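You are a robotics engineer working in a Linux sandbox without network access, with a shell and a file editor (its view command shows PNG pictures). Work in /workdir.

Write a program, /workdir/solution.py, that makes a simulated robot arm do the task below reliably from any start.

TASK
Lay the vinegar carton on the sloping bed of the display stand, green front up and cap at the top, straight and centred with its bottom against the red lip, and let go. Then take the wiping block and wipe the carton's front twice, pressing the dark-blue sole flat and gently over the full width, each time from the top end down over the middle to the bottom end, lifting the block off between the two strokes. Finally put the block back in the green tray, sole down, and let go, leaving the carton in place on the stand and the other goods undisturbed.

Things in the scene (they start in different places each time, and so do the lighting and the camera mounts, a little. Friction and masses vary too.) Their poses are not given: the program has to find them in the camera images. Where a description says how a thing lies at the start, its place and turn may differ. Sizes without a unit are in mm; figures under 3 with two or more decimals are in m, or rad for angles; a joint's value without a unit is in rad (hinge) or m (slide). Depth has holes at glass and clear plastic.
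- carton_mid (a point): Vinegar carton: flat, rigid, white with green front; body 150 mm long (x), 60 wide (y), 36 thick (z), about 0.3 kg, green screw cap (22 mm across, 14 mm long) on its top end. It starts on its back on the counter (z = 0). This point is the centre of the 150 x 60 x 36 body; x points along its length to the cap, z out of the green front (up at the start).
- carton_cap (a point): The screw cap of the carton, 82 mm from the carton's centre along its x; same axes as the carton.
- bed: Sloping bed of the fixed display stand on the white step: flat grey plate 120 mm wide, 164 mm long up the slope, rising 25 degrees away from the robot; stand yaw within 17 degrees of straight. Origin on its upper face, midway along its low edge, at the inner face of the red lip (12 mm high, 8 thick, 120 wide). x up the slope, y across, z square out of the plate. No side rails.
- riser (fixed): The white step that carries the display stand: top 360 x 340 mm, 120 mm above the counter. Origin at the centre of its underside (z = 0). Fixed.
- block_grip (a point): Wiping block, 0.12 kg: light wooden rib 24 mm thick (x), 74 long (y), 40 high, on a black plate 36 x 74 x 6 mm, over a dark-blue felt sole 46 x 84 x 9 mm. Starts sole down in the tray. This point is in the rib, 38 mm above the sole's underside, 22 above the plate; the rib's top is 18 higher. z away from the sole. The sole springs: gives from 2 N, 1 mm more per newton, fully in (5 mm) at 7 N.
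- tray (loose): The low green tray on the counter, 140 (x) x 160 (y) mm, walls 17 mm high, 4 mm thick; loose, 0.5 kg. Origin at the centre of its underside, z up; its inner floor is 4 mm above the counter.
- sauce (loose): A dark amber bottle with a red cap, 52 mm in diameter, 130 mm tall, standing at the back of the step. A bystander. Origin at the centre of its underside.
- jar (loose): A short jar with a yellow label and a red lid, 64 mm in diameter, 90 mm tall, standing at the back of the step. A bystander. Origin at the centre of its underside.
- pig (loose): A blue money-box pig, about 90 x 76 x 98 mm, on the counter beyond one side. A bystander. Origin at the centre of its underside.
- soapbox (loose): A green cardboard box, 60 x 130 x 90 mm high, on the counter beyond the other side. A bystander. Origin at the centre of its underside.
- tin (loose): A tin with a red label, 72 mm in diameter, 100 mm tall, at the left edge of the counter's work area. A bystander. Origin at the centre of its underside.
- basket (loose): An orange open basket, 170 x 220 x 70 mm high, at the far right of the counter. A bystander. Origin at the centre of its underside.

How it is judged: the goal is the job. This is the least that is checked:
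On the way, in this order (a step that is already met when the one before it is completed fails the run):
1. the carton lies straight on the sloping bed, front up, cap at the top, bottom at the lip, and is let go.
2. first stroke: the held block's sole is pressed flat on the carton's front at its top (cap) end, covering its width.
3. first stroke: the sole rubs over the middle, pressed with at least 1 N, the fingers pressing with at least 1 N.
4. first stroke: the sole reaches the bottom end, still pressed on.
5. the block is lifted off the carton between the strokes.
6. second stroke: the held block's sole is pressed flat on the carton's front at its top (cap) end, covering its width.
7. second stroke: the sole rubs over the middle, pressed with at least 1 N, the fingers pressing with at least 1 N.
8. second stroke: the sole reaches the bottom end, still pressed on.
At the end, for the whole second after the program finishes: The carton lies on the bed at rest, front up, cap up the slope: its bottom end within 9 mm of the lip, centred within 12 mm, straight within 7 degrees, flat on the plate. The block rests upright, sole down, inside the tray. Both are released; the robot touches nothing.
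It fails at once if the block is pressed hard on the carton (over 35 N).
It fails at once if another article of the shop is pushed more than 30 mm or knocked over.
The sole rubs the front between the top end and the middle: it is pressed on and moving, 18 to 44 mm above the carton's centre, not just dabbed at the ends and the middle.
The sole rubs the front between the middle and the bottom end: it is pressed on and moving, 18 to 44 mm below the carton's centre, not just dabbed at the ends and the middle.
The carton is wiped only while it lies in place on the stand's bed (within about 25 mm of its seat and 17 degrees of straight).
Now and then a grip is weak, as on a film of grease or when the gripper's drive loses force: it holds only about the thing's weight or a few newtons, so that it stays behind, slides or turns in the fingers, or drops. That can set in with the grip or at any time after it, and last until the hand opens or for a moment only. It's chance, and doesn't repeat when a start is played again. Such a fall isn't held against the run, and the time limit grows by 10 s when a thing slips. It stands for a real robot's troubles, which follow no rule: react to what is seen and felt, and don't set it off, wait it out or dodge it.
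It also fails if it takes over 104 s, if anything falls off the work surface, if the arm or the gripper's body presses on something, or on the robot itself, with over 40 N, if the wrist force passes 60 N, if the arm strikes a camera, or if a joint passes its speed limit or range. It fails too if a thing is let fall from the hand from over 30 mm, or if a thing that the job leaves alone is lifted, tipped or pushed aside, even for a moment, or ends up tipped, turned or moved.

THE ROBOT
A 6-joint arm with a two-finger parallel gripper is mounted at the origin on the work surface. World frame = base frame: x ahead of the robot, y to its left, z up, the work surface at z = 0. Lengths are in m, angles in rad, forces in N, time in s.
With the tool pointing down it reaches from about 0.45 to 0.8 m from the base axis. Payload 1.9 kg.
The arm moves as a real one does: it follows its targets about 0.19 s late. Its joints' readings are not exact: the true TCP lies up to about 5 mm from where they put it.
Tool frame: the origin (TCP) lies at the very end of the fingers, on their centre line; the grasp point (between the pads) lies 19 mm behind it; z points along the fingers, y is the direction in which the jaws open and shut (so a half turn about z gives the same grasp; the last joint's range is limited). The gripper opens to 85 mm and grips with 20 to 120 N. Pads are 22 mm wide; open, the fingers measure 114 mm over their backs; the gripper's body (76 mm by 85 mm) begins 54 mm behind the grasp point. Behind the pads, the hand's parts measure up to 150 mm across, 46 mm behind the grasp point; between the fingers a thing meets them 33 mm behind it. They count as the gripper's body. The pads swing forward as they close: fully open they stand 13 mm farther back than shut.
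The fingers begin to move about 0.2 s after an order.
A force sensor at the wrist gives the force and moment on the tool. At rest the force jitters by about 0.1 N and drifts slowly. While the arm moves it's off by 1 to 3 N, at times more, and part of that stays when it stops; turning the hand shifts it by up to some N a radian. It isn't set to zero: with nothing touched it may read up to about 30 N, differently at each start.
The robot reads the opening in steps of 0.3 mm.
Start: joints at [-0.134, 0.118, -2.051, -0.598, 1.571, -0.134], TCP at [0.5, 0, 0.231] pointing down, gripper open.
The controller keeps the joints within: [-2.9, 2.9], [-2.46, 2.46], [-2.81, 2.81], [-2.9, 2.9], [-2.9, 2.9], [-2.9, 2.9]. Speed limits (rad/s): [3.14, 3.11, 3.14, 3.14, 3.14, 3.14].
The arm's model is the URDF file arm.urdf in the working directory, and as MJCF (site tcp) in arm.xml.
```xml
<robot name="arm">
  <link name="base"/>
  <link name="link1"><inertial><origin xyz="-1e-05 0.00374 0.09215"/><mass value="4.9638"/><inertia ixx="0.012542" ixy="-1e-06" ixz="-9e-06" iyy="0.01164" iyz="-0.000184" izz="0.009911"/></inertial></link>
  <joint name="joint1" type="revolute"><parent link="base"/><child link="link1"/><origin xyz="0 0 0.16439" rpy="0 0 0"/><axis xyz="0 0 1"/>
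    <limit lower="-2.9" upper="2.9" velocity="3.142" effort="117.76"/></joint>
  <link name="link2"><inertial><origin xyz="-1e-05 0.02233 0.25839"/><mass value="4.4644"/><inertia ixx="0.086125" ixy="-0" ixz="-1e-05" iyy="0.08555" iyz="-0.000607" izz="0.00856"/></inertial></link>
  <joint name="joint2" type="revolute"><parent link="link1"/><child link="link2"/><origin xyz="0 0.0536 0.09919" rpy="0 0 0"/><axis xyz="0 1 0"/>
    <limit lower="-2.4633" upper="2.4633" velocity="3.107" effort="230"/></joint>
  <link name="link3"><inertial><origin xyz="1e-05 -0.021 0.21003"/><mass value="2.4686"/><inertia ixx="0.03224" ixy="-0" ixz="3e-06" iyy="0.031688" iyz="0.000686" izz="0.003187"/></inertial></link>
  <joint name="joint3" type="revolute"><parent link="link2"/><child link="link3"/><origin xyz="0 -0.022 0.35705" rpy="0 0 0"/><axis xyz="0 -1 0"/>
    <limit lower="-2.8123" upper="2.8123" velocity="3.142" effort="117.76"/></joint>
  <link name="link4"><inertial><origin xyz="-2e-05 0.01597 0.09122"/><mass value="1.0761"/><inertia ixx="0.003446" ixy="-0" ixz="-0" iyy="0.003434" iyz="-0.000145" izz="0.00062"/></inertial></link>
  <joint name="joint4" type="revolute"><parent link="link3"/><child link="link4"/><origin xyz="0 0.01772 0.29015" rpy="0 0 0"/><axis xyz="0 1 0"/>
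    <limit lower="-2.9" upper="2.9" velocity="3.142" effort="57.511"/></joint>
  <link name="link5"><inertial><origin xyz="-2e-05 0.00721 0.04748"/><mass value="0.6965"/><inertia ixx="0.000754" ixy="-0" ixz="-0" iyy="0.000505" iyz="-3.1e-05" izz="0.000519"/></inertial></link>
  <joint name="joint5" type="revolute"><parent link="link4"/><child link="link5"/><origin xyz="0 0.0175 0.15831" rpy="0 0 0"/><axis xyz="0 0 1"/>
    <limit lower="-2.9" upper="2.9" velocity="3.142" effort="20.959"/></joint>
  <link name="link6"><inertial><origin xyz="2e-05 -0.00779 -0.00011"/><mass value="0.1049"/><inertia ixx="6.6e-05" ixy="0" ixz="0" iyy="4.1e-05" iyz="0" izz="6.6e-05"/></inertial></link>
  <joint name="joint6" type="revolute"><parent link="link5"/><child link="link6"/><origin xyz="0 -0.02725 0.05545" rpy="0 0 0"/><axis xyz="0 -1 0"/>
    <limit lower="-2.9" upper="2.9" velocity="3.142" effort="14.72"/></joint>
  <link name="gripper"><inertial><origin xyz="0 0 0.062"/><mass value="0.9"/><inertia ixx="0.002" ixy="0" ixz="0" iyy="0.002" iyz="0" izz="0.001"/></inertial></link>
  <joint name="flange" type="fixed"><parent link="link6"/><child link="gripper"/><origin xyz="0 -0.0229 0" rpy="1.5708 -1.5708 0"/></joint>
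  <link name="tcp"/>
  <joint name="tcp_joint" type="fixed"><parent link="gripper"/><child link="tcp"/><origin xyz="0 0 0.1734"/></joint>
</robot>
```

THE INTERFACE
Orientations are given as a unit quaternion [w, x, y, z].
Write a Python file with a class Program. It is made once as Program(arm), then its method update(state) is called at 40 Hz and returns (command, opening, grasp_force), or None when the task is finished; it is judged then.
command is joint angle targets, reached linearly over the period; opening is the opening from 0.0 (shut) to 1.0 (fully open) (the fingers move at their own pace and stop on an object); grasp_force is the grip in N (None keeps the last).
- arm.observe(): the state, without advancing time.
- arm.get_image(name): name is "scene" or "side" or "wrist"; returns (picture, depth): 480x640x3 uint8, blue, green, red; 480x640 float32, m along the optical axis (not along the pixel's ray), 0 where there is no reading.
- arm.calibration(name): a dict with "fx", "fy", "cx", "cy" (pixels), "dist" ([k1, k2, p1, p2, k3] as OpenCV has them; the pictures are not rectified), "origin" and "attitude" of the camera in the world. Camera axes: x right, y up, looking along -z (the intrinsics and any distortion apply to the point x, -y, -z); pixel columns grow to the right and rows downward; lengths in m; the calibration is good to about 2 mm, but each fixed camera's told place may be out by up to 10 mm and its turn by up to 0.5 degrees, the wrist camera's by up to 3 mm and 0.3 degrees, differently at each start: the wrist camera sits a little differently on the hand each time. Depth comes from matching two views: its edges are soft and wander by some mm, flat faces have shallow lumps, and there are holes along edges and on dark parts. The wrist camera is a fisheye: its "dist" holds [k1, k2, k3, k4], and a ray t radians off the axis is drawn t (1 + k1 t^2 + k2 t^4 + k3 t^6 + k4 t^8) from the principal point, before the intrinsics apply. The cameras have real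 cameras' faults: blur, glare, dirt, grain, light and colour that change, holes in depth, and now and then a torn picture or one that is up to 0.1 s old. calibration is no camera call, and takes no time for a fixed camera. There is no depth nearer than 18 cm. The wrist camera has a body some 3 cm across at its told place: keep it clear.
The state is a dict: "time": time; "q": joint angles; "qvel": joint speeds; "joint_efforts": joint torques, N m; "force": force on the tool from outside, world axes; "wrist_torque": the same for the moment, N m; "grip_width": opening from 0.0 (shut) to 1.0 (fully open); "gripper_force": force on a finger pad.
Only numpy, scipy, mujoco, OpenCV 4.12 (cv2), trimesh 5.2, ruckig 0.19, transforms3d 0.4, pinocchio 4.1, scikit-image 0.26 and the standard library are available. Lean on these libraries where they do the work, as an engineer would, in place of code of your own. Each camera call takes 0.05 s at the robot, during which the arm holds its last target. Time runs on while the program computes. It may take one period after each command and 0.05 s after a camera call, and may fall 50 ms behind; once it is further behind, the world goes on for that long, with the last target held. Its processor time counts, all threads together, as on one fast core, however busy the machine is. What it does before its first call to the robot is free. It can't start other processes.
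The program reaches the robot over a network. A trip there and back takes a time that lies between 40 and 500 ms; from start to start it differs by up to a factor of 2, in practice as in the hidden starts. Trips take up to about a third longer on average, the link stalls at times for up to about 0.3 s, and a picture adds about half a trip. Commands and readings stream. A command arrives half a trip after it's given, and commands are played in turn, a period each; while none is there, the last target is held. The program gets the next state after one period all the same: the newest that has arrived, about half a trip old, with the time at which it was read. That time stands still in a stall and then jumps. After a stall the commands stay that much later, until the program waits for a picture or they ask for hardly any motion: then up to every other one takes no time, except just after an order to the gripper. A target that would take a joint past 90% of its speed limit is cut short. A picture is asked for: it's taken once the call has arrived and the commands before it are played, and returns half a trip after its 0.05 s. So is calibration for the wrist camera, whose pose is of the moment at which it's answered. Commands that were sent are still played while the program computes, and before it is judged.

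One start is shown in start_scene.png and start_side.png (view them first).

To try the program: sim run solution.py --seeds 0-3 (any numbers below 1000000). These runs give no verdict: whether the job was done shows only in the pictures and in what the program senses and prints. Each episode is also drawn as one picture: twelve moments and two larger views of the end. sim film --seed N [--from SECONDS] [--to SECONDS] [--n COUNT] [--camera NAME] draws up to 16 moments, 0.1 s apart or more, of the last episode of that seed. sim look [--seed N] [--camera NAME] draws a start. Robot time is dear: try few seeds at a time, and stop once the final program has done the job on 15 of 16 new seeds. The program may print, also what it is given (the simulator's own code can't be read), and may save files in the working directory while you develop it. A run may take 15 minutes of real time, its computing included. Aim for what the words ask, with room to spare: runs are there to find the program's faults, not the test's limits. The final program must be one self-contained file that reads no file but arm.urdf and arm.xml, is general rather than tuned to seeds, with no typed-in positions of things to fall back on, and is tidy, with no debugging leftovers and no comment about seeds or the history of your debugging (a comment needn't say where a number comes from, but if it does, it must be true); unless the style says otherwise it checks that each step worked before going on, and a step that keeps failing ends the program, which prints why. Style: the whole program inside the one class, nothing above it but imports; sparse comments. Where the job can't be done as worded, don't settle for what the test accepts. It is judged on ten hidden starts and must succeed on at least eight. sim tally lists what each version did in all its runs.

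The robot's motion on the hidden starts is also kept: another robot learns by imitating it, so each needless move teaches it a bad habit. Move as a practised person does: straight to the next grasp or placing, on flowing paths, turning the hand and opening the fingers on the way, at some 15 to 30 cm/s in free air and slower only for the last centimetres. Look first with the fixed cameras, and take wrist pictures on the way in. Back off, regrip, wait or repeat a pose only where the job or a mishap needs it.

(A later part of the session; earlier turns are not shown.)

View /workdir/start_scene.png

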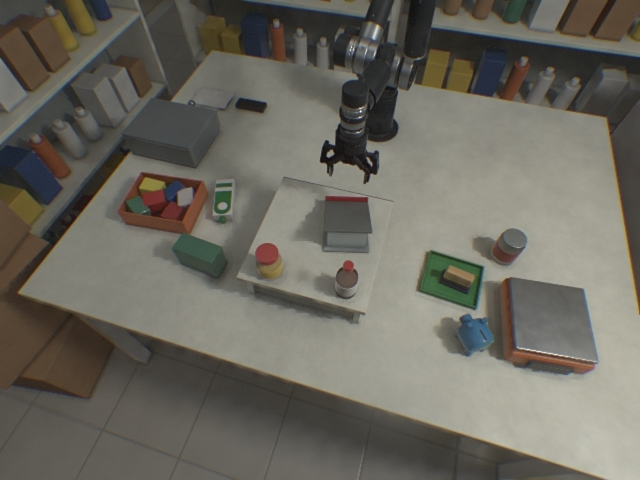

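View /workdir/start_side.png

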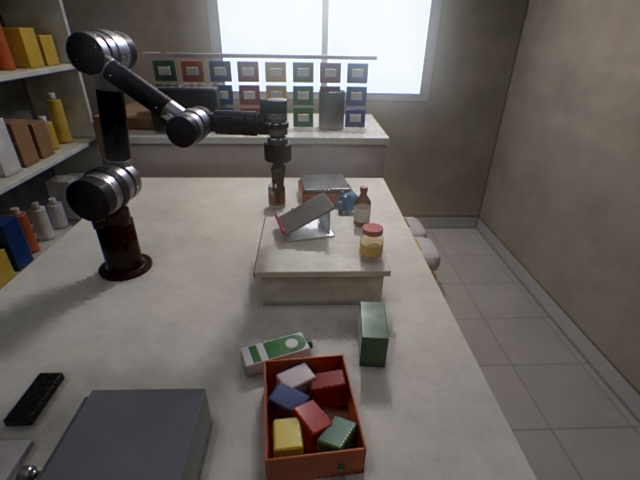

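```bash
cd /workdir; cat > solution.py <<'E'
import itertools
from collections import deque
from types import SimpleNamespace

import cv2
import mujoco
import numpy as np
from scipy.ndimage import map_coordinates
from scipy.optimize import least_squares
from scipy.spatial.transform import Rotation


class Program:
    """Lays the carton on the stand, wipes it twice and puts the block back.

    Poses are 4x4 matrices with z up. The hand's is at the TCP with x towards the wrist camera,
    the carton's at the centre of its front with x towards the cap, and the block's at the centre
    of the rib's top with x along the rib. Steps are generators that yield once per period.
    """

    DT = 0.025
    FAST = 0.27
    ACCELERATION = 0.9
    TURN_RADIUS = 0.2  # m of path that one radian of turning counts as
    STROKE_TIME = 1.6
    TRIES = 4

    JAW = 0.085
    GRIP_FORCE = 60.0
    WEAK_FORCE = 25.0
    LOOK_HEIGHT = 0.125
    SHAFT_TOP = 0.15  # below this the hand only moves along its fingers, to clear the step

    SLOPE = np.radians(25)
    BLOCK_HEIGHT = 0.056
    STROKE_END = 0.058
    SQUEEZE = 0.0027  # of the sole's 5 mm of spring travel

    X, Y, Z, ROLL, PITCH, YAW = range(6)

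    def __init__(self, arm):
        cv2.setNumThreads(1)
        self.arm = arm
        self.model = mujoco.MjModel.from_xml_path("arm.xml")
        self.data = mujoco.MjData(self.model)
        self.carton = SimpleNamespace(name="carton", find=self._find_carton, guess=None, grip=None,
                                      length=0.150, width=0.060, depth=0.031, openings=(0.085, 0.074))
        self.block = SimpleNamespace(name="block", find=self._find_block, guess=None, grip=None,
                                     length=0.074, width=0.024, depth=0.035, openings=(0.055, 0.042))
        self.front_pattern = self._front_pattern()
        self.rib_pattern = self._rib_pattern()
        self.lenses = {}
        self.bed = self.front = self.tray = self.decoys = None
        self.fixtures = np.zeros((0, 3))
        self.strokes = 0
        self.tare = np.zeros(3)

        self._sense(arm.observe())
        self.q = np.array(self.state["q"])
        self.mount = np.linalg.inv(self.hand) @ self._lens("wrist").pose
        self.target = self.command = self._vector(self.hand)
        self.weights = np.hanning(10)[1:-1] / np.hanning(10).sum()
        self.recent = deque([self.target] * len(self.weights), maxlen=len(self.weights))
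        self.opening = self.JAW
        self.job = self._job()

    def update(self, state):
        self._sense(state)
        try:
            next(self.job)
        except StopIteration:
            return None
        except RuntimeError as reason:
            self._say(f"giving up: {reason}")
            return None
        self.recent.append(self.target)
        self.command = self.weights @ np.array(self.recent)
        self.q = self._inverse(self._pose(self.command), self.q)
        return self.q, self.opening / self.JAW, self.GRIP_FORCE

    def _sense(self, state):
        self.state = state
        self.hand = self._forward(state["q"])
        self.width = state["grip_width"] * self.JAW

    def _say(self, text):
        print(f"{self.state['time']:5.1f} s: {text}")

    # The job

    def _job(self):
        yield from self._survey()
        for _ in range(self.TRIES + 1):
            if self.front is None:
                yield from self._seat_carton()
            pose, view = yield from self._locate(self.block)
            if self.tray is None:
                self.tray = self._find_tray(view, pose)
            if self.strokes >= 2 and self._in_tray(pose):
                self._say("done: carton on the stand, wiped twice, block back in the tray")
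                return
            if (yield from self._pick(self.block, pose, view)):
                yield from self._use_block()
        raise RuntimeError("could not finish wiping and put the block back")

    def _survey(self):
        scene = self._view("scene")
        self.carton.guess = self._find_carton(scene)
        self.block.guess = self._spot_block(scene)
        for attempt in range(self.TRIES):
            view = self._view("wrist")
            self.bed = self._find_bed(view)
            if self.bed is not None:
                self.fixtures = self._surfaces(view, above=0.1)
                return
            if attempt:
                yield from self._move((self._pose(self.target) @ self._shift(z=0.05), self.FAST))
                yield from self._hold(0.5)
        raise RuntimeError("cannot see the stand's lip")

    def _seat_carton(self):
        for attempt in range(self.TRIES + 1):
            pose, view = yield from self._locate(self.carton)
            if np.linalg.norm(pose[:3, 3] - self._seat()[:3, 3]) < 0.03:
                bed = self._find_bed(view)
                if bed is not None and np.linalg.norm(bed[:3, 3] - self.bed[:3, 3]) < 0.01:
                    self.bed = bed
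            if self._seated(pose):
                self.front = self.carton.guess = pose
                self._say("carton seated")
                return
            if attempt < self.TRIES and (yield from self._pick(self.carton, pose, view)):
                yield from self._lay_carton()
        raise RuntimeError("could not seat the carton")

    def _seat(self):
        return self.bed @ self._shift(0.075, 0, 0.036)

    def _seated(self, pose, slack=1.0):
        error = np.abs(self._offset(self._seat(), pose))
        return np.all(error < slack * np.array([0.005, 0.007, 0.005, 0.06, 0.06, 0.065]))

    def _in_tray(self, pose):
        error = self._offset(self.tray, pose)
        return np.hypot(*error[:2]) < 0.02 and abs(error[self.Z]) < 0.005 and pose[2, 2] > 0.995

    def _lay_carton(self):
        carton = self.carton

        def at(gap, height):
            return self._seat() @ self._shift(gap, 0, height) @ np.linalg.inv(carton.grip)

        if not (yield from self._carry(carton, at(0.005, 0.045), self.bed[2, 3] + 0.1)):
            return
        yield from self._hold()
        self._measure_grip(carton)
        up, normal = self.bed[:3, 0], self.bed[:3, 2]
        if not self._lost(carton):
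            yield from self._set_down(carton, at(0.005, 0), normal)
        if self._lost(carton):
            yield from self._give_chase(carton)
            return

        def at_lip():
            force = self.state["force"] - self.tare
            return force @ up - 0.8 * max(force @ normal, 0) > 2.5

        end = self._shifted(self._pose(self.target), -0.010 * up)
        yield from self._feel([(end, 0.01)], up, at_lip)
        yield from self._release(self.JAW)
        carton.guess = self._seat()

    def _use_block(self):
        block = self.block
        if self.strokes < 2:
            across = (self.front @ self._shift(yaw=turn) for turn in (np.pi / 2, -np.pi / 2))
            self.turn = self._offset(self.front, self._nearest(across, self.target[5]))[self.YAW]
            if not (yield from self._carry(block, self._sole_at(self.STROKE_END, 0.035), self.bed[2, 3] + 0.155)):
                return
            yield from self._wipe()
        if not self._lost(block):
            home = self._nearest((self.tray, self.tray @ self._shift(yaw=np.pi)), self.target[5])
            yield from self._set_down(block, home @ np.linalg.inv(block.grip), home[:3, 2], over=self._level())
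        if self._lost(block):
            yield from self._give_chase(block)
            return
        yield from self._release(block.openings[0])
        block.guess = home

    def _wipe(self):
        block = self.block
        yield from self._hold(0.1)
        shifted = self._inspect(visible=(-1, 0.01))
        for attempt in range(self.TRIES):
            if self.front is None or self._lost(block):
                return
            if attempt:
                yield from self._move((self._sole_at(-self.STROKE_END, 0.03), 0.15, 0.04),
                                      (self._sole_at(self.STROKE_END, 0.03), 0.22, 0.04),
                                      (self._sole_at(self.STROKE_END, 0.005), 0.1), stop=lambda: self._lost(block))
            else:
                yield from self._move((self._sole_at(self.STROKE_END, 0.005), 0.1))
            height = yield from self._press()
            if height is not None and (shifted or self._weak(block)):
                yield from self._regrip(self.STROKE_END)
                height = yield from self._press()
            rubbed = height is not None and (yield from self._stroke(height))
            shifted = self._inspect(visible=(-0.01, 1))
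            if self._lost(block):
                return
            if rubbed and not shifted and self.front is not None:
                self.strokes += 1
                self._say(f"stroke {self.strokes} done")
            else:
                self._say("that stroke does not count")
            if self.front is not None and height is not None and (shifted or self._weak(block)):
                yield from self._regrip(-self.STROKE_END)
                shifted = False
            if self.strokes >= 2:
                return

    def _sole_at(self, along, height):
        pose = self.front @ self._shift(along, 0, height + self.BLOCK_HEIGHT, yaw=self.turn)
        return pose @ np.linalg.inv(self.block.grip)

    def _sole(self):
        """The sole's measured place along and above the carton's front, and the load on it."""
        normal = self.front[:3, 2]
        along, _, height = (self.hand[:3, 3] - self._sole_at(0, 0)[:3, 3]) @ self.front[:3, :3]
        return along, height, (self.state["force"] - self.tare) @ normal

    def _pressing_height(self, height, load):
        """The height that gives the wanted squeeze, going by the sole's spring. It is reckoned from
        the measured height, so the link's delay cannot make the hand overshoot."""
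        return height + np.interp(load, (1, 2, 7, 47), (-0.0015, 0, 0.005, 0.01)) - self.SQUEEZE

    def _press(self):
        """Presses the sole on the top end; returns the height to stroke at, or None."""
        height = (self.target[:3] - self._sole_at(0, 0)[:3, 3]) @ self.front[:3, 2]
        self.tare = np.array(self.state["force"])
        settled = 0
        for _ in range(160):
            along, seen, load = self._sole()
            if seen > 0.0045 and (load < 6 or along < 0.04):
                self.tare += 0.3 * (self.state["force"] - self.tare)
                load = 0
            goal = self._pressing_height(seen, load)
            if load < 1.5:
                goal = min(goal, height, -0.002)
            height += np.clip(goal - height, -0.02 * self.DT, 0.02 * self.DT)
            settled = settled + 1 if 3 < load < 7.5 else 0
            if settled >= 4:
                return height
            if height < -0.02 or self._lost(self.block):
                break
            self.target = self._vector(self._sole_at(self.STROKE_END, height))
            yield
        return None

    def _stroke(self, height):
        """Rubs from the top end to the bottom end; returns whether the sole stayed pressed on."""
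        steps = round(self.STROKE_TIME / self.DT)
        loads = [self._sole()[2]]
        for step in range(1, steps + 60):
            along, seen, load = self._sole()
            loads.append(load)
            load = np.mean(loads[-5:])
            if not 3 < load < 7:
                height += np.clip(0.15 * (self._pressing_height(seen, load) - height), -0.0004, 0.0004)
            if self._lost(self.block):
                return False
            share = (1 - np.cos(np.pi * min(step / steps, 1))) / 2
            self.target = self._vector(self._sole_at(self.STROKE_END * (1 - 2 * share), height))
            if step > steps + len(self.weights) and along < 0.01 - self.STROKE_END:
                return np.convolve(loads, np.ones(4) / 4, "valid").min() > 1.3
            yield
        return False

    def _inspect(self, visible):
        """Checks the block in the hand and the carton beside it; returns whether the block has shifted."""
        shifted, view = self._measure_grip(self.block)
        points, wanted = self.front_pattern
        seen = (points[:, 0] > visible[0]) & (points[:, 0] < visible[1])
        starts = self._grid(self.front, x=np.arange(-0.03, 0.031, 0.01), y=np.arange(-0.03, 0.031, 0.01),
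                            yaw=np.arange(-0.3, 0.31, 0.15))
        pose, score = self._fit(view, view.green, (points[seen], wanted[seen]), starts, (self.X, self.Y, self.YAW))
        if score > 0.75 and not self._seated(pose, slack=1.6):
            self._say("the carton has moved")
            self.carton.guess, self.front = pose, None
        elif score > 0.75 and self.strokes == 0 and visible[0] < -0.05:
            self.front = pose
        return shifted

    def _regrip(self, along):
        """Takes a fresh hold of the block while it stands on the carton."""
        self._say("gripping the block afresh")
        block = self.block
        yield from self._release(block.width + 0.012)
        block.grip = self._shift(z=block.depth)
        yield from self._move((self._sole_at(along, 0), 0.05))
        yield from self._hold(0.1)
        yield from self._close(block)

    # Finding, picking and setting down

    def _level(self):
        return self.bed[2, 3] + 0.1

    def _locate(self, thing):
        """Goes to look at a thing from above; returns its pose and the picture."""
        for attempt in range(self.TRIES - 1):
            if thing.guess is None:
                thing.guess = self._search(thing, "side" if attempt % 2 else "scene")
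            if thing.guess is None:
                continue
            look = self._vector(thing.guess)
            if thing.guess[2, 2] > 0.975 or thing.guess[2, 2] < 0.8:
                look[3:5] = 0
            look = self._pose(look) @ self._shift(-0.01, 0, self.LOOK_HEIGHT)
            near = np.linalg.norm(look[:2, 3] - self.target[:2]) < 0.08
            look = self._nearest((look, look @ self._shift(0.02, yaw=np.pi)),
                                 self.target[5] if near else self._neutral(look))
            self.opening = thing.openings[0]
            yield from self._move(*([(look, self.FAST)] if near else self._arc(look, self._level() - 0.02)))
            yield from self._hold(0.25)
            for _ in range(2):
                view = self._view("wrist")
                pose = thing.find(view, thing.guess)
                if pose is not None:
                    thing.guess = pose
                    return pose, view
            thing.guess = None
        raise RuntimeError(f"cannot find the {thing.name} lying the right way up")

    def _search(self, thing, camera):
        view = self._view(camera)
        return self._find_carton(view) if thing is self.carton else self._spot_block(view)

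    def _pick(self, thing, pose, view):
        hand, self.opening = self._choose_grasp(thing, pose, view)
        yield from self._move((hand @ self._shift(z=thing.depth + 0.03), 0.22, 0.025),
                              (hand @ self._shift(z=0.02), 0.14), (hand, 0.07))
        yield from self._hold()
        thing.grip = np.linalg.inv(hand) @ pose
        thing.grip[:3, :3] = np.diag([1, 1, 1] if thing.grip[0, 0] > 0 else [-1, -1, 1])
        thing.grip[1, 3] = 0
        if thing is self.block:
            thing.grip[:3, :3] = np.eye(3)
        opening = self.opening
        for _ in range(2):
            if (yield from self._close(thing)):
                return True
            self._say(f"poor grip on the {thing.name}")
            missed = self._lost(thing)
            yield from self._release(opening)
            if missed:
                break
        return False

    def _choose_grasp(self, thing, pose, view):
        """The plainest grasp whose way in clears everything around."""
        centre = self._nearest((pose, pose @ self._shift(yaw=np.pi)), self.target[5])
        around = self._local(centre, np.vstack([self._surfaces(view), self.fixtures]))
        own = (np.abs(around[:, 0]) < thing.length / 2 + 0.008) & (np.abs(around[:, 1]) < thing.width / 2 + 0.008)
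        near = (np.abs(around[:, :2]).max(axis=1) < 0.13) & (around[:, 2] > -thing.depth - 0.002)
        around = around[near & ~(own & (around[:, 2] < 0.008))]
        sides = [(0, 0), (0.005, 0), (0.006, 0.1), (0.007, 0.17), (0.007, 0.24)]
        best = (-1, None, None)
        for along, (side, lean), sign, opening in itertools.product(
                np.array([0, -0.2, 0.2]) * thing.length, sides, (1, -1), thing.openings):
            if opening / 2 - thing.width / 2 - side < 0.005:
                continue
            hand = self._shift(along, sign * side, roll=-sign * lean) @ self._shift(z=-thing.depth)
            x, y, z = self._local(hand, around).T
            half_y = np.interp(z, (0.035, 0.055), (opening / 2 + 0.016, max(opening / 2 + 0.033, 0.069)))
            half_x = np.interp(z, (0.035, 0.045, 0.065, 0.072), (0.013, 0.02, 0.02, 0.04))
            gaps = np.max([np.abs(x) - half_x, np.abs(y) - half_y, 0.007 - z], axis=0)
            gap = np.sort(np.r_[gaps, np.ones(4)])[3]
            if gap > best[0] + 0.001:
                best = (gap, centre @ hand, opening)
            if gap > 0.006:
                break
        if best[0] < 0:
            raise RuntimeError(f"no room for the hand at the {thing.name}")
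        return best[1:]

    def _close(self, thing):
        self.opening = 0.0
        widths = {}
        for _ in range(80):
            yield
            widths[self.state["time"]] = self.width
            recent = list(widths.values())
            if self.width < thing.width + 0.005:
                firm = self.state["gripper_force"] > self.WEAK_FORCE
                if self._lost(thing) or np.ptp(recent[-2 if firm else -10:]) < 0.0005:
                    break
        return not (self._lost(thing) or self._weak(thing))

    def _release(self, opening):
        self.opening, clear = opening, min(self.width + 0.004, opening - 0.002)
        for _ in range(60):
            yield
            if self.width > clear:
                return
        raise RuntimeError("the fingers do not open")

    def _lost(self, thing):
        return self.width < thing.width - 0.007

    def _weak(self, thing):
        return self.state["gripper_force"] < self.WEAK_FORCE or self.width > thing.width + 0.003

    def _carry(self, thing, goal, over):
        """Lifts a thing and takes it to the goal; returns whether it is still in the hand."""
        start = self._pose(self.target)

        def failing():
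            return self._lost(thing) or (self._weak(thing) and self.target[2] < start[2, 3] + 0.1
                                         and np.linalg.norm(self.target[:2] - start[:2, 3]) < 0.01)

        if not (yield from self._move(*self._arc(goal, over, lift=0.04), stop=failing)):
            return True
        if not self._lost(thing):
            self._say(f"weak grip on the {thing.name}, putting it back")
            yield from self._hold(0.3)
            self._measure_grip(thing)
        if self._lost(thing):
            yield from self._give_chase(thing)
        else:
            rest = self._shifted(start, (thing.depth - thing.grip[2, 3]) * start[:3, 2])
            yield from self._set_down(thing, rest, start[:3, 2])
            yield from self._release(thing.openings[0])
        return False

    def _give_chase(self, thing):
        self._say(f"the {thing.name} slipped out")
        self.opening = thing.openings[0]
        yield from self._hold(0.4)
        if self.hand[2, 3] > thing.guess[2, 3] + 0.1 or np.linalg.norm(self.hand[:2, 3] - thing.guess[:2, 3]) > 0.03:
            thing.guess = None

    def _set_down(self, thing, rest, normal, over=None):
        """Lowers the held thing until it is felt to touch, near the hand's pose `rest`."""
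        above, below = self._shifted(rest, 0.02 * normal), self._shifted(rest, -0.007 * normal)
        legs = [(above, 0.12)] if over is None else self._arc(above, over, lift=0.05)
        self.tare = np.array(self.state["force"])

        def touching():
            height = (self.hand[:3, 3] - rest[:3, 3]) @ normal
            if height > 0.004:
                self.tare += 0.3 * (self.state["force"] - self.tare)
            load = (self.state["force"] - self.tare) @ normal
            return self._lost(thing) or (height < 0.045 and load > (2 if height < 0.004 else 5))

        yield from self._feel(legs + [(self._shifted(rest, 0.004 * normal), 0.06), (below, 0.01)], normal, touching)

    def _feel(self, legs, away, felt):
        """Moves until a contact is felt, then gives back what the hand ran on past it."""
        touched = yield from self._move(*legs, stop=felt)
        for _ in range(24):
            if touched:
                break
            yield
            touched = felt()
        if touched and np.linalg.norm(self.hand[:3, 3] - self.command[:3]) < 0.025:
            self.recent.extend([self.command] * len(self.weights))
            overrun = (self.hand[:3, 3] - self.command[:3]) @ away
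            self.target = self.command + np.r_[max(overrun, 0) * away, 0, 0, 0]

    def _measure_grip(self, thing):
        """Sees how the held thing sits; returns whether it has shifted, and the picture."""
        view = self._view("wrist")
        if thing is self.carton:
            points, wanted = self.front_pattern
            ahead = points[:, 0] * np.sign(thing.grip[0, 0])
            seen = (ahead > -0.008) | ((ahead > -0.027) & (np.abs(points[:, 1]) < 0.017))
            feature, pattern = view.green, (points[seen], wanted[seen])
        else:
            feature, pattern = view.light, self.rib_pattern
        expected = self.hand @ thing.grip
        plain, plain_score = self._fit(view, feature, pattern, expected[None], (self.X, self.Y, self.Z))
        starts = self._grid(expected, x=np.arange(-0.012, 0.013, 0.006), z=np.arange(-0.025, 0.006, 0.005),
                            pitch=np.arange(-0.45, 0.46, 0.15))
        pose, score = self._fit(view, feature, pattern, starts, (self.X, self.Y, self.Z, self.PITCH))
        if score < plain_score + 0.02:
            pose, score = plain, plain_score
        if score < 0.6:
            return False, view
        change = np.abs(self._offset(expected, pose))
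        shifted = change[self.X] > 0.007 or change[self.Z] > 0.007 or change[self.PITCH] > 0.1
        if shifted:
            self._say(f"the {thing.name} has shifted in the fingers")
        if shifted or thing is self.carton:
            thing.grip = np.linalg.inv(self.hand) @ pose
        return shifted, view

    # Motion

    def _arc(self, goal, over, lift=0.0):
        """Legs that go up along the fingers, across no lower than `over`, and down to the goal."""
        start = self._pose(self.target)
        over = max(over, start[2, 3] + lift, goal[2, 3])

        def raised(pose, height):
            return pose @ self._shift(z=max(height - pose[2, 3], 0) / pose[2, 2])

        return [(raised(start, self.SHAFT_TOP), self.FAST), (raised(start, over), self.FAST, 0.13),
                (raised(goal, over), self.FAST, 0.13), (raised(goal, self.SHAFT_TOP), self.FAST), (goal, self.FAST)]

    def _move(self, *legs, stop=None):
        """Flows through legs of (pose, speed[, corner radius]); returns whether `stop` cut it short."""
        scale = np.repeat([1, self.TURN_RADIUS], 3)
        knots = [(self.target, 0, 0)]
        for pose, speed, *radius in legs:
            point = self._vector(pose)
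            if np.linalg.norm((point - knots[-1][0]) * scale) > 1e-4:
                knots.append((point, speed, sum(radius)))
        if len(knots) == 1:
            return False
        path, speeds = [self.target], [knots[1][1]]
        for (point, speed, radius), after in zip(knots[1:], knots[2:] + [None]):
            piece = [point]
            if radius and after:
                back, on = path[-1] - point, after[0] - point
                back = back * min(radius / np.linalg.norm(back * scale), 0.99)
                on = on * min(radius / np.linalg.norm(on * scale), 0.5 if after[2] else 0.99)
                piece = [point + (1 - t) ** 2 * back + t ** 2 * on for t in np.linspace(0, 1, 17)]
            path += piece
            speeds += [speed] * len(piece)
        path = np.array(path)
        marks = np.r_[0, np.cumsum(np.linalg.norm(np.diff(path, axis=0) * scale, axis=1))]
        s = np.linspace(0, marks[-1], int(marks[-1] / 0.0005) + 3)
        limit = np.array(speeds)[np.searchsorted(marks, s).clip(0, len(marks) - 1)] ** 2
        limit[[0, -1]] = 0
        gain = 2 * self.ACCELERATION * s
        rising = np.minimum.accumulate(limit - gain) + gain
        falling = np.minimum.accumulate((limit + gain)[::-1])[::-1] - gain
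        speed = np.sqrt(np.minimum(rising, falling).clip(0))
        times = np.r_[0, np.cumsum(2 * np.diff(s) / (speed[1:] + speed[:-1]))]
        reached = np.interp(np.arange(self.DT, times[-1] + self.DT, self.DT), times, s)
        for self.target in np.column_stack([np.interp(reached, marks, column) for column in path.T]):
            yield
            if stop and stop():
                return True
        return False

    def _hold(self, seconds=0.0):
        """Lets the smoothed command reach the target, and stays there for a while."""
        for _ in range(len(self.weights) - 2 + round(seconds / self.DT)):
            yield

    def _forward(self, q):
        self.data.qpos[:] = q
        mujoco.mj_kinematics(self.model, self.data)
        pose = np.eye(4)
        pose[:3, :3] = self.data.site_xmat[0].reshape(3, 3) * [1, -1, -1]
        pose[:3, 3] = self.data.site_xpos[0]
        return pose

    def _inverse(self, pose, q):
        jacobian = np.zeros((6, 6))
        for _ in range(3):
            now = self._forward(q)
            mujoco.mj_comPos(self.model, self.data)
            mujoco.mj_jacSite(self.model, self.data, jacobian[:3], jacobian[3:], 0)
            error = np.r_[pose[:3, 3] - now[:3, 3], cv2.Rodrigues(pose[:3, :3] @ now[:3, :3].T)[0].ravel()]
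            q = q + jacobian.T @ np.linalg.solve(jacobian @ jacobian.T + 1e-5 * np.eye(6), error)
        return np.clip(q, self.model.jnt_range[:, 0] + 0.03, self.model.jnt_range[:, 1] - 0.03)

    # Poses

    @staticmethod
    def _shift(x=0.0, y=0.0, z=0.0, roll=0.0, pitch=0.0, yaw=0.0):
        return Program._pose((x, y, z, roll, pitch, yaw))

    @staticmethod
    def _pose(vector):
        """From position, tilt (a horizontal rotation vector) and yaw."""
        pose = np.eye(4)
        pose[:3, 3] = vector[:3]
        tilt, yaw = np.array([vector[3], vector[4], 0.0]), np.array([0.0, 0.0, vector[5]])
        pose[:3, :3] = cv2.Rodrigues(tilt)[0] @ cv2.Rodrigues(yaw)[0]
        return pose

    @staticmethod
    def _offset(frame, pose):
        """The inverse of _pose, for a pose seen from a frame."""
        pose = np.linalg.inv(frame) @ pose
        tilt = np.array([-pose[1, 2], pose[0, 2], 0]) / np.sinc(np.arccos(np.clip(pose[2, 2], -0.99, 1)) / np.pi)
        flat = cv2.Rodrigues(-tilt)[0] @ pose[:3, :3]
        return np.r_[pose[:3, 3], tilt[:2], np.arctan2(flat[1, 0], flat[0, 0])]

    def _vector(self, pose):
        """The pose's six numbers, with the yaw unwrapped as the last joint's range has it."""
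        vector, neutral = self._offset(np.eye(4), pose), self._neutral(pose)
        vector[5] = neutral + (vector[5] - neutral + np.pi) % (2 * np.pi) - np.pi
        return vector

    @staticmethod
    def _neutral(pose):
        """Roughly the yaw that puts the last joint in the middle of its range."""
        return np.arctan2(pose[1, 3], pose[0, 3]) - 0.12

    def _nearest(self, poses, yaw):
        return min(poses, key=lambda pose: abs(self._vector(pose)[5] - yaw))

    @staticmethod
    def _shifted(pose, step):
        pose = pose.copy()
        pose[:3, 3] += step
        return pose

    @staticmethod
    def _local(frame, points):
        return (points - frame[:3, 3]) @ frame[:3, :3]

    def _grid(self, pose, x=(0,), y=(0,), z=(0,), pitch=(0,), yaw=(0,)):
        turns = np.array([self._shift(pitch=p, yaw=w) for p in pitch for w in yaw])
        steps = np.zeros((len(x) * len(y) * len(z), 1, 4, 4))
        steps[:, 0, :3, 3] = list(itertools.product(x, y, z))
        return pose @ (turns + steps).reshape(-1, 4, 4)

    # Pictures

    def _lens(self, name):
        """A camera's pose (OpenCV's axes) and the maps that turn its pictures into a pinhole camera's."""
        if name not in self.lenses:
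            told = self.arm.calibration(name)
            raw = np.array([[told["fx"], 0, told["cx"]], [0, told["fy"], told["cy"]], [0, 0, 1]])
            size = (800, 600) if name == "wrist" else (640, 480)
            focal, centre = told["fx"], (np.array(size) - 1) / 2
            ideal = np.array([[focal, 0, centre[0]], [0, focal, centre[1]], [0, 0, 1]])
            model = cv2.fisheye if len(told["dist"]) == 4 else cv2
            maps = model.initUndistortRectifyMap(raw, np.array(told["dist"]), np.eye(3), ideal, size, cv2.CV_32FC1)
            u, v = np.meshgrid(*((np.arange(n) - c) / focal for n, c in zip(size, centre)))
            pose = np.eye(4)
            pose[:3, :3] = Rotation.from_quat(np.roll(told["attitude"], -1)).as_matrix() * [1, -1, -1]
            pose[:3, 3] = told["origin"]
            self.lenses[name] = SimpleNamespace(pose=pose, maps=maps, focal=focal, centre=centre,
                                                rays=np.dstack([u, v, np.ones_like(u)]).astype(np.float32))
        return self.lenses[name]

    def _view(self, name):
        lens = self._lens(name)
        picture, depth = self.arm.get_image(name)
        self._sense(self.arm.observe())
        pose = self.hand @ self.mount if name == "wrist" else lens.pose
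        depth = cv2.remap(cv2.medianBlur(depth, 3), *lens.maps, cv2.INTER_NEAREST)
        points = cv2.transform(lens.rays * depth[..., None], pose[:3].astype(np.float32))
        x, y, z = cv2.split(points)
        valid = (depth > 0) & (x > 0.15) & (x < 0.98) & (np.abs(y) < 0.65) & (z > -0.04) & (z < 0.33)
        if name != "wrist":
            level = self._level_counter(points[::6, ::6][valid[::6, ::6]])
            pose, points = level @ pose, cv2.transform(points, level[:3].astype(np.float32))

        sample = picture[::8, ::8].reshape(-1, 3).astype(float)
        grey = sample[np.ptp(sample, axis=1) < 0.35 * sample.mean(axis=1)]
        white = np.median(grey[grey.sum(axis=1) >= np.median(grey.sum(axis=1))], axis=0) if len(grey) else [128] * 3
        picture = cv2.remap(picture, *lens.maps, cv2.INTER_LINEAR).astype(np.float32)
        b, g, r = (c / np.float32(w) for c, w in zip(cv2.split(cv2.GaussianBlur(picture, (0, 0), 0.8)), white))
        total = (b + g + r) / 3 + 0.1
        return SimpleNamespace(
            pose=pose, lens=lens, points=points, depth=depth, valid=valid, close=name == "wrist",
            green=((g - np.maximum(r, b)) / total).clip(0), red=(r - np.maximum(g, b)) / total,
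            wood=(r - b > 0.1 * total) & (g - b > 0.4 * (r - b)) & (g - b < 0.8 * (r - b)) & (r - b < 0.75 * total),
            dark=(r < 0.4) & (b > 0.9 * r), light=(r + 1.5 * (r - b)).clip(0, 0.7))

    def _level_counter(self, points):
        """The small correction that puts the counter at z = 0."""
        points = points[np.abs(points[:, 2]) < 0.03]
        plane = self._plane(points, 0.006)
        return self._shifted(self._pose(np.r_[plane[:2, 3], 0, 0, 0, 0]) @ np.linalg.inv(plane), 0)

    def _plane(self, points, tolerance):
        """The frame, without yaw, of the plane on which most of the points lie."""
        points = points[::len(points) // 2000 + 1].astype(float)
        keep = np.ones(len(points), bool)
        for _ in range(3):
            centre = points[keep].mean(axis=0)
            normal = np.linalg.eigh(np.cov(points[keep].T))[1][:, 0]
            distance = np.abs((points - centre) @ normal)
            keep = distance <= max(tolerance, np.percentile(distance, 70))
        frame = np.eye(4)
        frame[:3, 2], frame[:3, 3] = normal * np.copysign(1, normal[2]), centre
        return self._pose(np.r_[self._offset(np.eye(4), frame)[:5], 0])

    def _rectangle(self, frame, points):
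        """The smallest rectangle round points in a frame's plane: pose (x along it), length, width."""
        (x, y), (a, b), angle = cv2.minAreaRect(self._local(frame, points)[:, :2].astype(np.float32))
        return frame @ self._shift(x, y, yaw=np.radians(angle + 90 * (a < b))), max(a, b), min(a, b)

    @staticmethod
    def _blobs(mask, least):
        """The connected parts of a mask, each as a window of the picture and a mask within it."""
        count, labels, stats, _ = cv2.connectedComponentsWithStats(mask.astype(np.uint8), connectivity=4)
        for label in np.flatnonzero(stats[1:, 4] >= least) + 1:
            left, top, width, height, _ = stats[label]
            window = np.s_[max(top - 6, 0):top + height + 6, max(left - 6, 0):left + width + 6]
            yield window, labels[window] == label

    @staticmethod
    def _smooth(view):
        """The pixels that lie on a surface, not on the smear at its edge."""
        step = cv2.morphologyEx(view.depth, cv2.MORPH_GRADIENT, np.ones((3, 3), np.uint8))
        return view.valid & (step < 7 * view.depth / view.lens.focal)

    def _surfaces(self, view, above=-1.0):
        keep = cv2.erode(self._smooth(view).astype(np.uint8), np.ones((3, 3), np.uint8))[::4, ::4] > 0
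        points = view.points[::4, ::4][keep]
        return points[points[:, 2] > above]

    @staticmethod
    def _front_pattern():
        """Points on the carton's front, and how green each is: an arch with a white disc, and a stripe."""
        x, y = (a.ravel() for a in np.meshgrid(np.arange(-73.5, 74, 2.1), np.arange(-29, 29.1, 2.0)))
        arch = np.minimum.reduce([26.3 - np.hypot(np.maximum(x - 45.3, 0), y), x + 22.9, np.hypot(x - 39.2, y) - 15.5])
        stripe = np.minimum(8.4 - np.abs(x + 48.4), 26.3 - np.abs(y))
        return np.c_[x, y, 0 * x] / 1000, np.tanh(np.maximum(arch, stripe) / 0.8)

    @staticmethod
    def _rib_pattern():
        """Points in and around the held rib's top and near end, and whether each is on the wood."""
        x, y = (a.ravel() for a in np.meshgrid(np.arange(-42, 34, 2.0), np.arange(-15.5, 16, 1.0)))
        z, w = (a.ravel() for a in np.meshgrid(np.arange(-52, -3, 1.5), np.arange(-15.5, 16, 1.0)))
        inside = np.r_[np.minimum(11.5 - np.abs(y), x + 36), np.minimum(11.7 - np.abs(w), (z + 40) / 3)]
        return np.r_[np.c_[x, y, 0 * x], np.c_[37 + 0 * z, w, z]] / 1000, np.tanh(inside / 0.8)

    def _fit(self, view, feature, pattern, starts, axes):
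        """Aligns a pattern with a feature picture from the best of some starts; returns pose and correlation."""
        points, wanted = pattern
        into_camera = np.linalg.inv(view.pose)

        def standard(values):
            values = values - values.mean(axis=-1, keepdims=True)
            return values / (np.linalg.norm(values, axis=-1, keepdims=True) + 1e-6)

        def sample(poses, points, order):
            poses = into_camera @ poses
            x, y, z = np.moveaxis(poses[..., :3, :3] @ points.T + poses[..., :3, 3:], -2, 0)
            rows, columns = (view.lens.focal * a / z + c for a, c in zip((y, x), view.lens.centre[::-1]))
            return standard(map_coordinates(feature, [rows, columns], order=order, output=float))

        few = np.s_[::len(points) // 200 | 1]
        start = starts[np.argmax(sample(starts, points[few], 0) @ standard(wanted[few]))]
        wanted, units = standard(wanted), np.repeat([0.001, 0.02], 3)

        def moved(steps):
            vector = np.zeros(6)
            vector[list(axes)] = steps - 100
            return start @ self._pose(vector * units)

        fit = least_squares(lambda steps: sample(moved(steps), points, 1) - wanted, np.full(len(axes), 100.0),
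                            diff_step=0.004, max_nfev=16, ftol=1e-3)
        return moved(fit.x), 1 - fit.cost

    def _find_carton(self, view, guess=None):
        best, best_score = None, 0.7 if view.close else 0.6
        for window, part in self._blobs(view.valid & (view.green > 0.06), 600 if view.close else 50):
            points = view.points[window][part]
            plane = self._plane(points, 0.002 if view.close else 0.006)
            _, length, width = self._rectangle(plane, points)
            if not (0.04 < length < 0.17 and 0.025 < width < 0.075 and plane[2, 3] > 0.02 and plane[2, 2] > 0.5):
                continue
            if guess is not None and np.linalg.norm(plane[:3, 3] - guess[:3, 3]) > 0.12:
                continue
            starts = (self._grid(plane, yaw=np.arange(0, 2 * np.pi, np.pi / 16))[:, None]
                      @ self._grid(np.eye(4), x=np.arange(-0.036, 0.005, 0.008), y=(-0.005, 0, 0.005)))
            pose, score = self._fit(view, view.green, self.front_pattern, starts.reshape(-1, 4, 4),
                                    (self.X, self.Y, self.YAW))
            if score > best_score:
                best, best_score = pose, score
        return best

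    def _spot_block(self, view):
        """The block's rough pose from a fixed camera: wood amid its dark foot or the green tray."""
        found = []
        mask = cv2.morphologyEx((view.wood & view.valid).astype(np.uint8), cv2.MORPH_OPEN, np.ones((3, 3), np.uint8))
        for window, part in self._blobs(mask, 40):
            points = view.points[window][part]
            height = np.percentile(points[:, 2], 85)
            pose, length, width = self._rectangle(self._shift(z=height), points[points[:, 2] > height - 0.015])
            if 0.03 < length < 0.105 and width < 0.06 and height > 0.015:
                ring = (cv2.dilate(part.astype(np.uint8), np.ones((11, 11), np.uint8)) > 0) & ~part
                found.append((np.mean((view.dark[window] | (view.green[window] > 0.06))[ring]), pose))
        found.sort(key=lambda item: -item[0])
        if self.decoys is None:
            if not found or found[0][0] < 0.3:
                return None
            self.decoys = [pose[:3, 3] for _, pose in found[1:]]
        for share, pose in found:
            if share > 0.05 and all(np.linalg.norm(pose[:3, 3] - decoy) > 0.04 for decoy in self.decoys):
                return pose
        return None

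    def _find_block(self, view, guess):
        """The rib's top, as a flat patch of the right size near the guess."""
        near = cv2.inRange(view.points, guess[:3, 3] - 0.085, guess[:3, 3] + 0.085) > 0
        best, best_error = None, 0.014
        for window, part in self._blobs(near & self._smooth(view) & ~view.dark & (view.green < 0.08), 800):
            points = view.points[window][part]
            plane = self._plane(points, 0.001)
            pose, length, width = self._rectangle(plane, points[np.abs(self._local(plane, points)[:, 2]) < 0.0025])
            error = abs(length - 0.073) + abs(width - 0.023)
            if error < best_error and pose[2, 2] > 0.75:
                best, best_error = pose, error
        return best

    def _find_tray(self, view, block):
        """The block's pose when it stands in the middle of the tray, or else where it stands now."""
        home = self._pose(self._vector(block) * [1, 1, 1, 0, 0, 1])
        floor = self._shift(z=block[2, 3] - self.BLOCK_HEIGHT)
        low = np.abs(view.points[..., 2] - floor[2, 3] - 0.005) < 0.013
        for window, part in self._blobs(view.valid & low & (view.green > 0.08), 5000):
            pose, length, width = self._rectangle(floor, view.points[window][part])
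            if abs(length - 0.16) < 0.012 and abs(width - 0.14) < 0.012:
                home[:2, 3] = pose[:2, 3]
        return home

    def _find_bed(self, view):
        z = view.points[..., 2]
        smooth = self._smooth(view)
        lip = view.points[smooth & (view.red > 0.25) & (z > 0.135) & (z < 0.185)].astype(float)
        if len(lip) < 300:
            return None
        lip = lip[np.abs(lip[:, 0] - np.median(lip[:, 0])) < 0.05]
        across = np.linalg.eigh(np.cov(lip[:, :2].T))[1][:, 1]
        frame = self._shift(*lip.mean(axis=0), yaw=np.arctan(-across[0] / across[1])) @ self._shift(pitch=-self.SLOPE)
        lip = self._local(frame, lip)
        top = np.percentile(lip[:, 2], 75)
        plate = self._local(frame, view.points[::2, ::2][smooth[::2, ::2]])
        plate = plate[(np.abs(plate[:, 0] - 0.03) < 0.018) & (np.abs(plate[:, 1]) < 0.1)
                      & (np.abs(plate[:, 2] - top + 0.012) < 0.003)]
        right, left = np.percentile(np.r_[lip[:, 1], plate[:, 1]], (0.3, 99.7))
        if not 0.07 < left - right < 0.128 or abs(across[0]) > 0.4:
            return None
        middle = (left + right) / 2
        if left - right < 0.112:
            camera = self._local(frame, view.pose[:3, 3])[1]
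            middle = right + 0.059 if middle > camera else left - 0.059
        face = lip[lip[:, 2] > top - 0.002, 0]
        height = np.median(plate[:, 2]) if len(plate) > 50 else top - 0.012
        return frame @ self._shift(np.percentile(face, (5, 95)).mean() + 0.004, middle, height)
E
cat > dev/off.py <<'E'
import sys,os,time;sys.path.insert(0,'/workdir');os.chdir('/workdir')
from u import *
from solution import Program
np.set_printoptions(precision=1,suppress=True,linewidth=200)
class Fake:
    def __init__(s,d): s.d=d;s.st=d['st']
    def observe(s): return s.st
    def get_image(s,n): return s.d[n][0]
    def calibration(s,n): return s.d[n][1]
def fmt(p,T): return None if T is None else p._offset(np.eye(4),T)*[1e3,1e3,1e3,57.3,57.3,57.3]
if __name__=='__main__':
  for k,d in enumerate(load()):
    p=Program(Fake(d));t=time.process_time();v=p._view('scene');c=p._find_carton(v);b=p._spot_block(v);t1=time.process_time();w=p._view('wrist');B=p._find_bed(w);t2=time.process_time()
    print(k,fmt(p,c),fmt(p,b)[[0,1,2,5]] if b is not None else None,len(p.decoys or []),fmt(p,B)[[0,1,2,5]] if B is not None else None,'%.0f %.0f'%((t1-t)*1e3,(t2-t1)*1e3))
  for f in sorted(glob.glob('data/e_*')):
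    log,pics=pickle.load(open(f,'rb'))
    a=Fake({'st':pics[1][3],'scene':pics[0][2],'wrist':pics[1][2]});p=Program(a);p._say=print
    of=p._fit
    def fit(*x):
        t=time.process_time();r=of(*x);print('      fit %.3f %.0fms'%(r[1],1e3*(time.process_time()-t)),fmt(p,np.linalg.inv(p.hand)@r[0]));return r
    p._fit=fit
    list(p._survey());print('bed',fmt(p,p.bed))
    for tag,n,v,st in pics[2:]:
        a.d[n]=v;a.st=st;print(tag,n);t=time.process_time()
        if n=='scene': w=p._view(n);print(fmt(p,p._find_carton(w)),fmt(p,p._spot_block(w)))
        elif tag in('carton','placed'):
            w=p._view(n);c=p._find_carton(w);print(fmt(p,c))
            if tag=='placed':
                B=p._find_bed(w);print('bed',fmt(p,B),'off',fmt(p,np.linalg.inv(p._seat())@c));p.bed=B;print(fmt(p,np.linalg.inv(p._seat())@c));p.front=c
            else: p.target=p._vector(p.hand);g=p._choose_grasp(p.carton,c,w);print(fmt(p,np.linalg.inv(c)@g[0]),g[1])
        elif tag in('block','end'):
            w=p._view(n);c=p._find_block(w,p.block.guess);print(fmt(p,c),fmt(p,p._find_tray(w,c)));p.target=p._vector(p.hand);g=p._choose_grasp(p.block,c,w);print(fmt(p,np.linalg.inv(c)@g[0]),g[1])
        elif tag[:4]=='held': p.carton.grip=p._shift(z=.032);p._measure_grip(p.carton)
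        else:
            p.block.grip=p._shift(z=.036)
            if tag=='bheld0':p._measure_grip(p.block)
            else: f0=p.front;p._inspect((-1,.01) if tag=='bheld1' else (-.01,1));print(fmt(p,np.linalg.inv(f0)@p.front))
        print('   %.0f ms'%(1e3*(time.process_time()-t)))
E
cd dev; OMP_NUM_THREADS=1 python off.py
```

```text
0 [553.7 319.3  35.1   0.9   0.2  16.4] [ 510.2 -299.7   62.    70. ] 4 [582.5 -60.5 154.   11.4] 118 59
1 [463.2 339.   36.5   0.2   0.9  22. ] [ 498.1 -315.3   59.1   87. ] 1 [506.9  17.6 155.4   4.2] 85 70
2 [547.2 347.   34.1   1.1  -1.8  -3.2] [ 511.4 -365.6   57.6  100.4] 3 [566.7 -72.7 154.8  -0.5] 94 47
3 [ 476.9 -300.    37.3    3.3    3.2    7.7] [509.1 325.9  57.   77.8] 3 [483.9 -27.4 153.  -10.6] 83 56
4 [ 492.3 -276.8   35.     2.2    0.6   24.8] [470.6 407.9  59.8 129. ] 2 [535.6 -12.7 151.6  10.7] 83 70
5 [ 466.1 -335.4   37.1    1.9    5.6    5.1] [456.8 357.7  59.3  99.5] 2 [544.1 -76.5 152.9  -2.7] 85 48
6 [ 526.9 -263.3   35.9    2.1    1.2   -7.8] [509.4 279.   59.4  90.4] 1 [565.6 -36.6 154.3 -16.2] 86 52
7 [520.4 347.5  37.1  -0.7   4.  -36.4] [ 524.7 -300.7   58.2  116.7] 4 [570.7 111.3 156.2   6.5] 102 45
8 [519.3 366.4  33.8   0.9  -0.3 -23.6] None 0 [525.6  76.  154.5  -1.9] 69 54
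9 [ 528.7 -291.1   36.5   -0.4    1.6  -21.1] [498.1 317.7  60.3  64.1] 2 [516.9  30.5 155.4 -12.5] 105 56
10 [443.3 302.9  36.   -0.6   1.5 -12.3] [ 452.2 -378.6   58.4   60. ] 1 [509.   18.9 152.7 -14.7] 103 50
11 [530.7 330.5  37.4  -1.8   1.3  11.6] [ 513.8 -332.7   59.4  115.6] 1 [524.5   1.7 152.3   6.9] 81 61
12 [428.1 315.1  35.4   0.3   2.    8.3] [ 553.3 -305.9   60.1   78.1] 3 [576.5  26.5 154.8   9.4] 90 56
13 [ 483.6 -341.6   38.1    0.     4.3   26.2] [467.6 371.2  59.5  81.2] 2 [482.   32.1 156.3   7.7] 89 60
14 [490.3 266.8  38.5   4.    1.1 -31.6] [ 518.6 -269.2   59.3   80.6] 2 [570.9 -34.3 156.    5.9] 100 61
15 [ 474.  -310.1   35.     6.9    0.   -10.3] [530.9 255.1  59.8 102.3] 3 [560.9 -90.3 155.3   4.2] 85 51
16 [ 486.6 -334.4   35.9    3.2   -0.3  -20.8] [555.2 253.8  58.7 113.3] 1 [522.6 -51.7 155.4  13.2] 63 65
17 [474.1 354.   37.1  -1.7   2.2 -21.4] [ 493.2 -366.1   57.9   77.5] 1 [523.8 -87.2 155.4  -2.3] 79 67
18 [472.5 333.2  36.6  -1.3   0.2 -15.8] [ 489.6 -376.9   60.8   97.2] 1 [544.9  93.1 155.    5.3] 64 63
19 [ 456.  -305.2   35.    -1.7   -0.3   30. ] [482.6 327.8  59.4 111.4] 1 [529.8 -17.9 154.    9.6] 106 55
20 [ 553.3 -356.7   36.8   -4.2    5.3   11.4] [451.  293.7  58.8  61.7] 5 [558.1 -42.7 155.5 -13.2] 62 66
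21 [ 414.9 -337.7   37.1    0.8    0.4  -18.5] [550.2 331.   59.3  91.3] 2 [476.8  44.4 154.4  -2.2] 59 59
22 [ 557.1 -239.1   38.7    2.3    4.8   -0.6] [510.9 335.7  58.9 104.5] 8 [565.5 -56.5 153.9   7.8] 77 60
23 [510.8 262.8  36.3  -1.4   2.8  -0.2] [ 473.1 -335.4   56.5   78.4] 1 [566.1  27.7 155.8 -10. ] 61 73
24 [456.2 338.2  36.1  -1.   -0.8   8.2] [ 480.5 -329.9   55.6   88.7] 2 [585.6  31.2 153.1  13.2] 77 55
25 [ 466.8 -345.6   36.9   -1.2    3.3   20.7] [519.1 294.2  58.8  72.9] 3 [ 536.7 -120.6  153.3   17.4] 87 61
26 [468.3 328.5  38.2   2.4   2.8 -11.5] [ 520.2 -334.4   57.1   81.6] 3 [574.5  53.3 155.3   4.6] 81 50
27 [423.5 424.9  36.5   2.2   2.4  -1. ] [ 450.8 -395.    56.4   65.1] 1 [559.2  52.  152.2 -16.4] 79 63
28 [ 498.5 -263.6   34.7   -2.9    0.4   -6.3] [528.4 327.9  59.  101.9] 1 [515.2 -97.4 152.6  13. ] 96 58
29 [548.  329.7  35.7   0.4   0.8  27.2] [ 552.6 -373.6   58.6  112.4] 2 [556.9 -82.6 155.8  -3.2] 84 59
30 [543.2 346.7  33.7   2.1  -0.7 -28.4] [ 527.6 -358.3   61.1  107.6] 1 [566.9  93.4 153.3  -5.6] 90 58
31 [511.5 332.4  38.7   1.4   4.1   4.9] [ 515.5 -279.8   60.8   91.8] 1 [498.7  79.9 153.9 -15.4] 98 61
32 [ 553.5 -286.4   36.9    3.1    3.4   -1.4] [512.3 300.8  59.2  82.1] 1 [578.4  -8.4 154.9  16.1] 80 68
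33 [ 526.8 -323.1   37.8    7.2    2.6  -26. ] [523.  296.5  59.2  70.3] 3 [553.1  30.2 153.7   9. ] 105 55
34 [ 490.6 -323.7   37.4    2.5    5.8   36. ] [504.2 286.2  59.6 119.5] 3 [515.6 -21.8 154.1  13.4] 73 49
35 [518.5 322.3  37.8  -4.3   1.   20.2] [ 530.7 -363.2   58.    61.6] 1 [548.9 -12.1 152.7  -1.2] 85 46
      fit 0.459 28ms [ 119.7 -652.7 -171.   -15.6   -5.4  163.6]
      fit 0.869 16ms [  54.1  319.2 -195.7    0.9    0.2   16.4]
bed [582.5 -60.4 154.    5.  -24.5  11.6]
carton wrist
      fit 0.937 21ms [  -6.2   10.2 -101.1    0.2   -0.2    0.5]
[548.4 329.   39.3   0.2  -0.2  16.3]
[  0.   0. -31.  -0.   0.   0.] 0.085
   77 ms
held0 wrist
      fit 0.924 13ms [ 2.6  1.9 32.9  0.   0.   0. ]
      fit 0.924 23ms [ 2.6  2.  32.8 -0.  -0.2  0. ]
   73 ms
held1 wrist
      fit 0.940 12ms [ 2.4  2.  32.5 -0.  -0.  -0. ]
      fit 0.940 16ms [ 2.4  2.  32.5 -0.  -0.4 -0. ]
   64 ms
placed wrist
      fit 0.394 14ms [  87.6    9.  -123.7   -7.8   74.5 -121.6]
      fit 0.975 19ms [   4.     3.1 -102.2   -0.1   -0.5    0.2]
[631.8 -47.1 219.    5.  -24.9  11.8]
bed [581.6 -61.7 154.2   5.2 -24.5  11.9] off [-1.4  3.2  1.4 -0.1 -0.4  0.2]
[-0.4  3.9  0.7 -0.2 -0.4 -0.1]
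   98 ms
placed scene
      fit 0.492 32ms [-185.1 -590.1 -186.   -24.6   23.7  144.6]
      fit 0.776 13ms [   3.8   -3.9 -109.3    2.5    2.5   -0.2]
[636.  -53.3 212.7   7.1 -21.5  12. ] [ 506.3 -297.9   60.5   -0.     0.    69.4]
   82 ms
block wrist
[ 508.2 -296.1   62.7   -0.2   -1.1   74.2] [ 527.5 -291.6   62.7   -0.     0.    74.2]
[ -0.   0. -35.  -0.   0. 180.] 0.055
   71 ms
bheld0 wrist
      fit 0.855 14ms [-0.5  1.7 36.7 -0.  -0.  -0. ]
      fit 0.848 19ms [ 0.6  1.3 38.6  0.   1.  -0. ]
   68 ms
bheld1 wrist
      fit 0.781 19ms [-1.   2.4 34.4 -0.   0.  -0. ]
      fit 0.762 22ms [ 0.6  1.6 38.6 -0.   0.6  0. ]
      fit 0.970 19ms [ -1.2 -49.5 -26.7   0.4  -0.1  90.4]
[ 2.9 -1.6 -0.   0.  -0.   0.2]
   95 ms
bheld2 wrist
      fit 0.815 15ms [-0.9  2.  36.  -0.   0.   0. ]
      fit 0.817 28ms [ 0.   2.1 35.1 -0.   2.4  0. ]
      fit 0.983 9ms [ -1.6  61.9 -16.4   0.4  -0.1  90.3]
[ 0.  0. -0. -0. -0. -0.]
   87 ms
end wrist
[ 510.6 -297.4   64.    -0.3   -1.    75.6] [ 527.5 -291.7   64.    -0.     0.    75.6]
[  0.   0. -35.  -0.  -0. 180.] 0.055
   68 ms
end scene
      fit 0.481 32ms [316.3 202.5 -90.    9.3 -19.2 -99.7]
      fit 0.756 14ms [-267.8   56.7   60.2   17.7   13.6  118.1]
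[635.9 -53.4 212.7   8.3 -20.8  12.4] [ 512.6 -299.9   62.1   -0.     0.    76.1]
   87 ms
      fit 0.479 20ms [ 109.3 -608.4 -169.1  -12.    -0.4  119.5]
      fit 0.829 12ms [ -36.3  338.9 -194.3    0.2    0.8   22. ]
bed [506.9  18.1 155.4   1.8 -24.9   4.1]
carton wrist
      fit 0.987 16ms [   0.3   -5.5 -100.     0.3   -0.2   -2.7]
[468.6 340.5  40.3   0.4  -0.1  22.1]
[  0.   0. -31.  -0.   0.   0.] 0.085
   66 ms
held0 wrist
      fit 0.913 14ms [-3.1 -0.8 32.1  0.   0.   0. ]
      fit 0.913 14ms [-3.1 -0.9 32.1  0.  -0.2  0. ]
   61 ms
held1 wrist
      fit 0.967 12ms [-3.4 -0.8 31.5 -0.  -0.  -0. ]
      fit 0.968 14ms [-3.4 -0.9 31.5 -0.  -0.4 -0. ]
   58 ms
placed wrist
      fit 0.987 19ms [   0.9   -0.1 -102.6    0.2   -0.4    0.1]
[557.8  21.1 220.2   2.  -25.3   4.2]
bed [506.   17.7 155.6   2.  -24.9   4.5] off [-1.4 -0.7  1.1  0.2 -0.4  0. ]
[-0.6 -0.7  0.6 -0.  -0.4 -0.3]
   82 ms
placed scene
      fit 0.493 14ms [ -58.  -631.6 -250.3  -14.6   21.4  144.6]
      fit 0.790 13ms [  -6.3    0.8 -104.    -3.2   -1.1   -0.3]
[551.9  21.5 216.1  -1.4 -26.3   3.1] [ 497.8 -314.    59.6   -0.     0.    86.6]
   66 ms
block wrist
[ 508.8 -315.    63.8   -0.2   -0.7   87.4] [ 497.1 -310.5   63.8   -0.     0.    87.4]
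[  0.   0. -35.   0.  -0. 180.] 0.055
   69 ms
bheld0 wrist
      fit 0.869 12ms [ 0.6 -0.7 36.   0.   0.  -0. ]
      fit 0.880 30ms [ 1.2 -0.3 32.1  0.   3.6 -0. ]
   73 ms
bheld1 wrist
      fit 0.806 23ms [ 0.5 -0.8 35.3  0.  -0.   0. ]
      fit 0.808 31ms [ 6.1 -0.5 33.9  0.  10.4  0. ]
      fit 0.943 10ms [ -0.1 -54.6 -27.    0.4   0.2  90. ]
[ 0.9  0.2 -0.   0.   0.  -0.1]
   98 ms
bheld2 wrist
      fit 0.819 26ms [ 0.6 -0.8 35.7  0.   0.   0. ]
      fit 0.826 19ms [ 1.2 -0.2 31.7 -0.   3.6  0. ]
      fit 0.929 13ms [ -0.9  54.8 -14.9   0.3   0.2  90.3]
[ 0. -0. -0. -0. -0. -0.]
   91 ms
end wrist
[ 509.6 -316.2   65.4   -0.1   -0.6   86.2] [ 497.4 -311.7   65.4   -0.     0.    86.2]
[  0.   0. -35.   0.   0. 180.] 0.055
   65 ms
end scene
      fit 0.483 15ms [ 291.   113.5  -92.1    3.9  -13.9 -144.6]
      fit 0.765 11ms [-336.9   27.1   62.6   24.5    1.9   96. ]
[552.   21.6 216.1   0.7 -24.5   3.3] [ 496.5 -316.7   57.6   -0.     0.    83. ]
   67 ms
```

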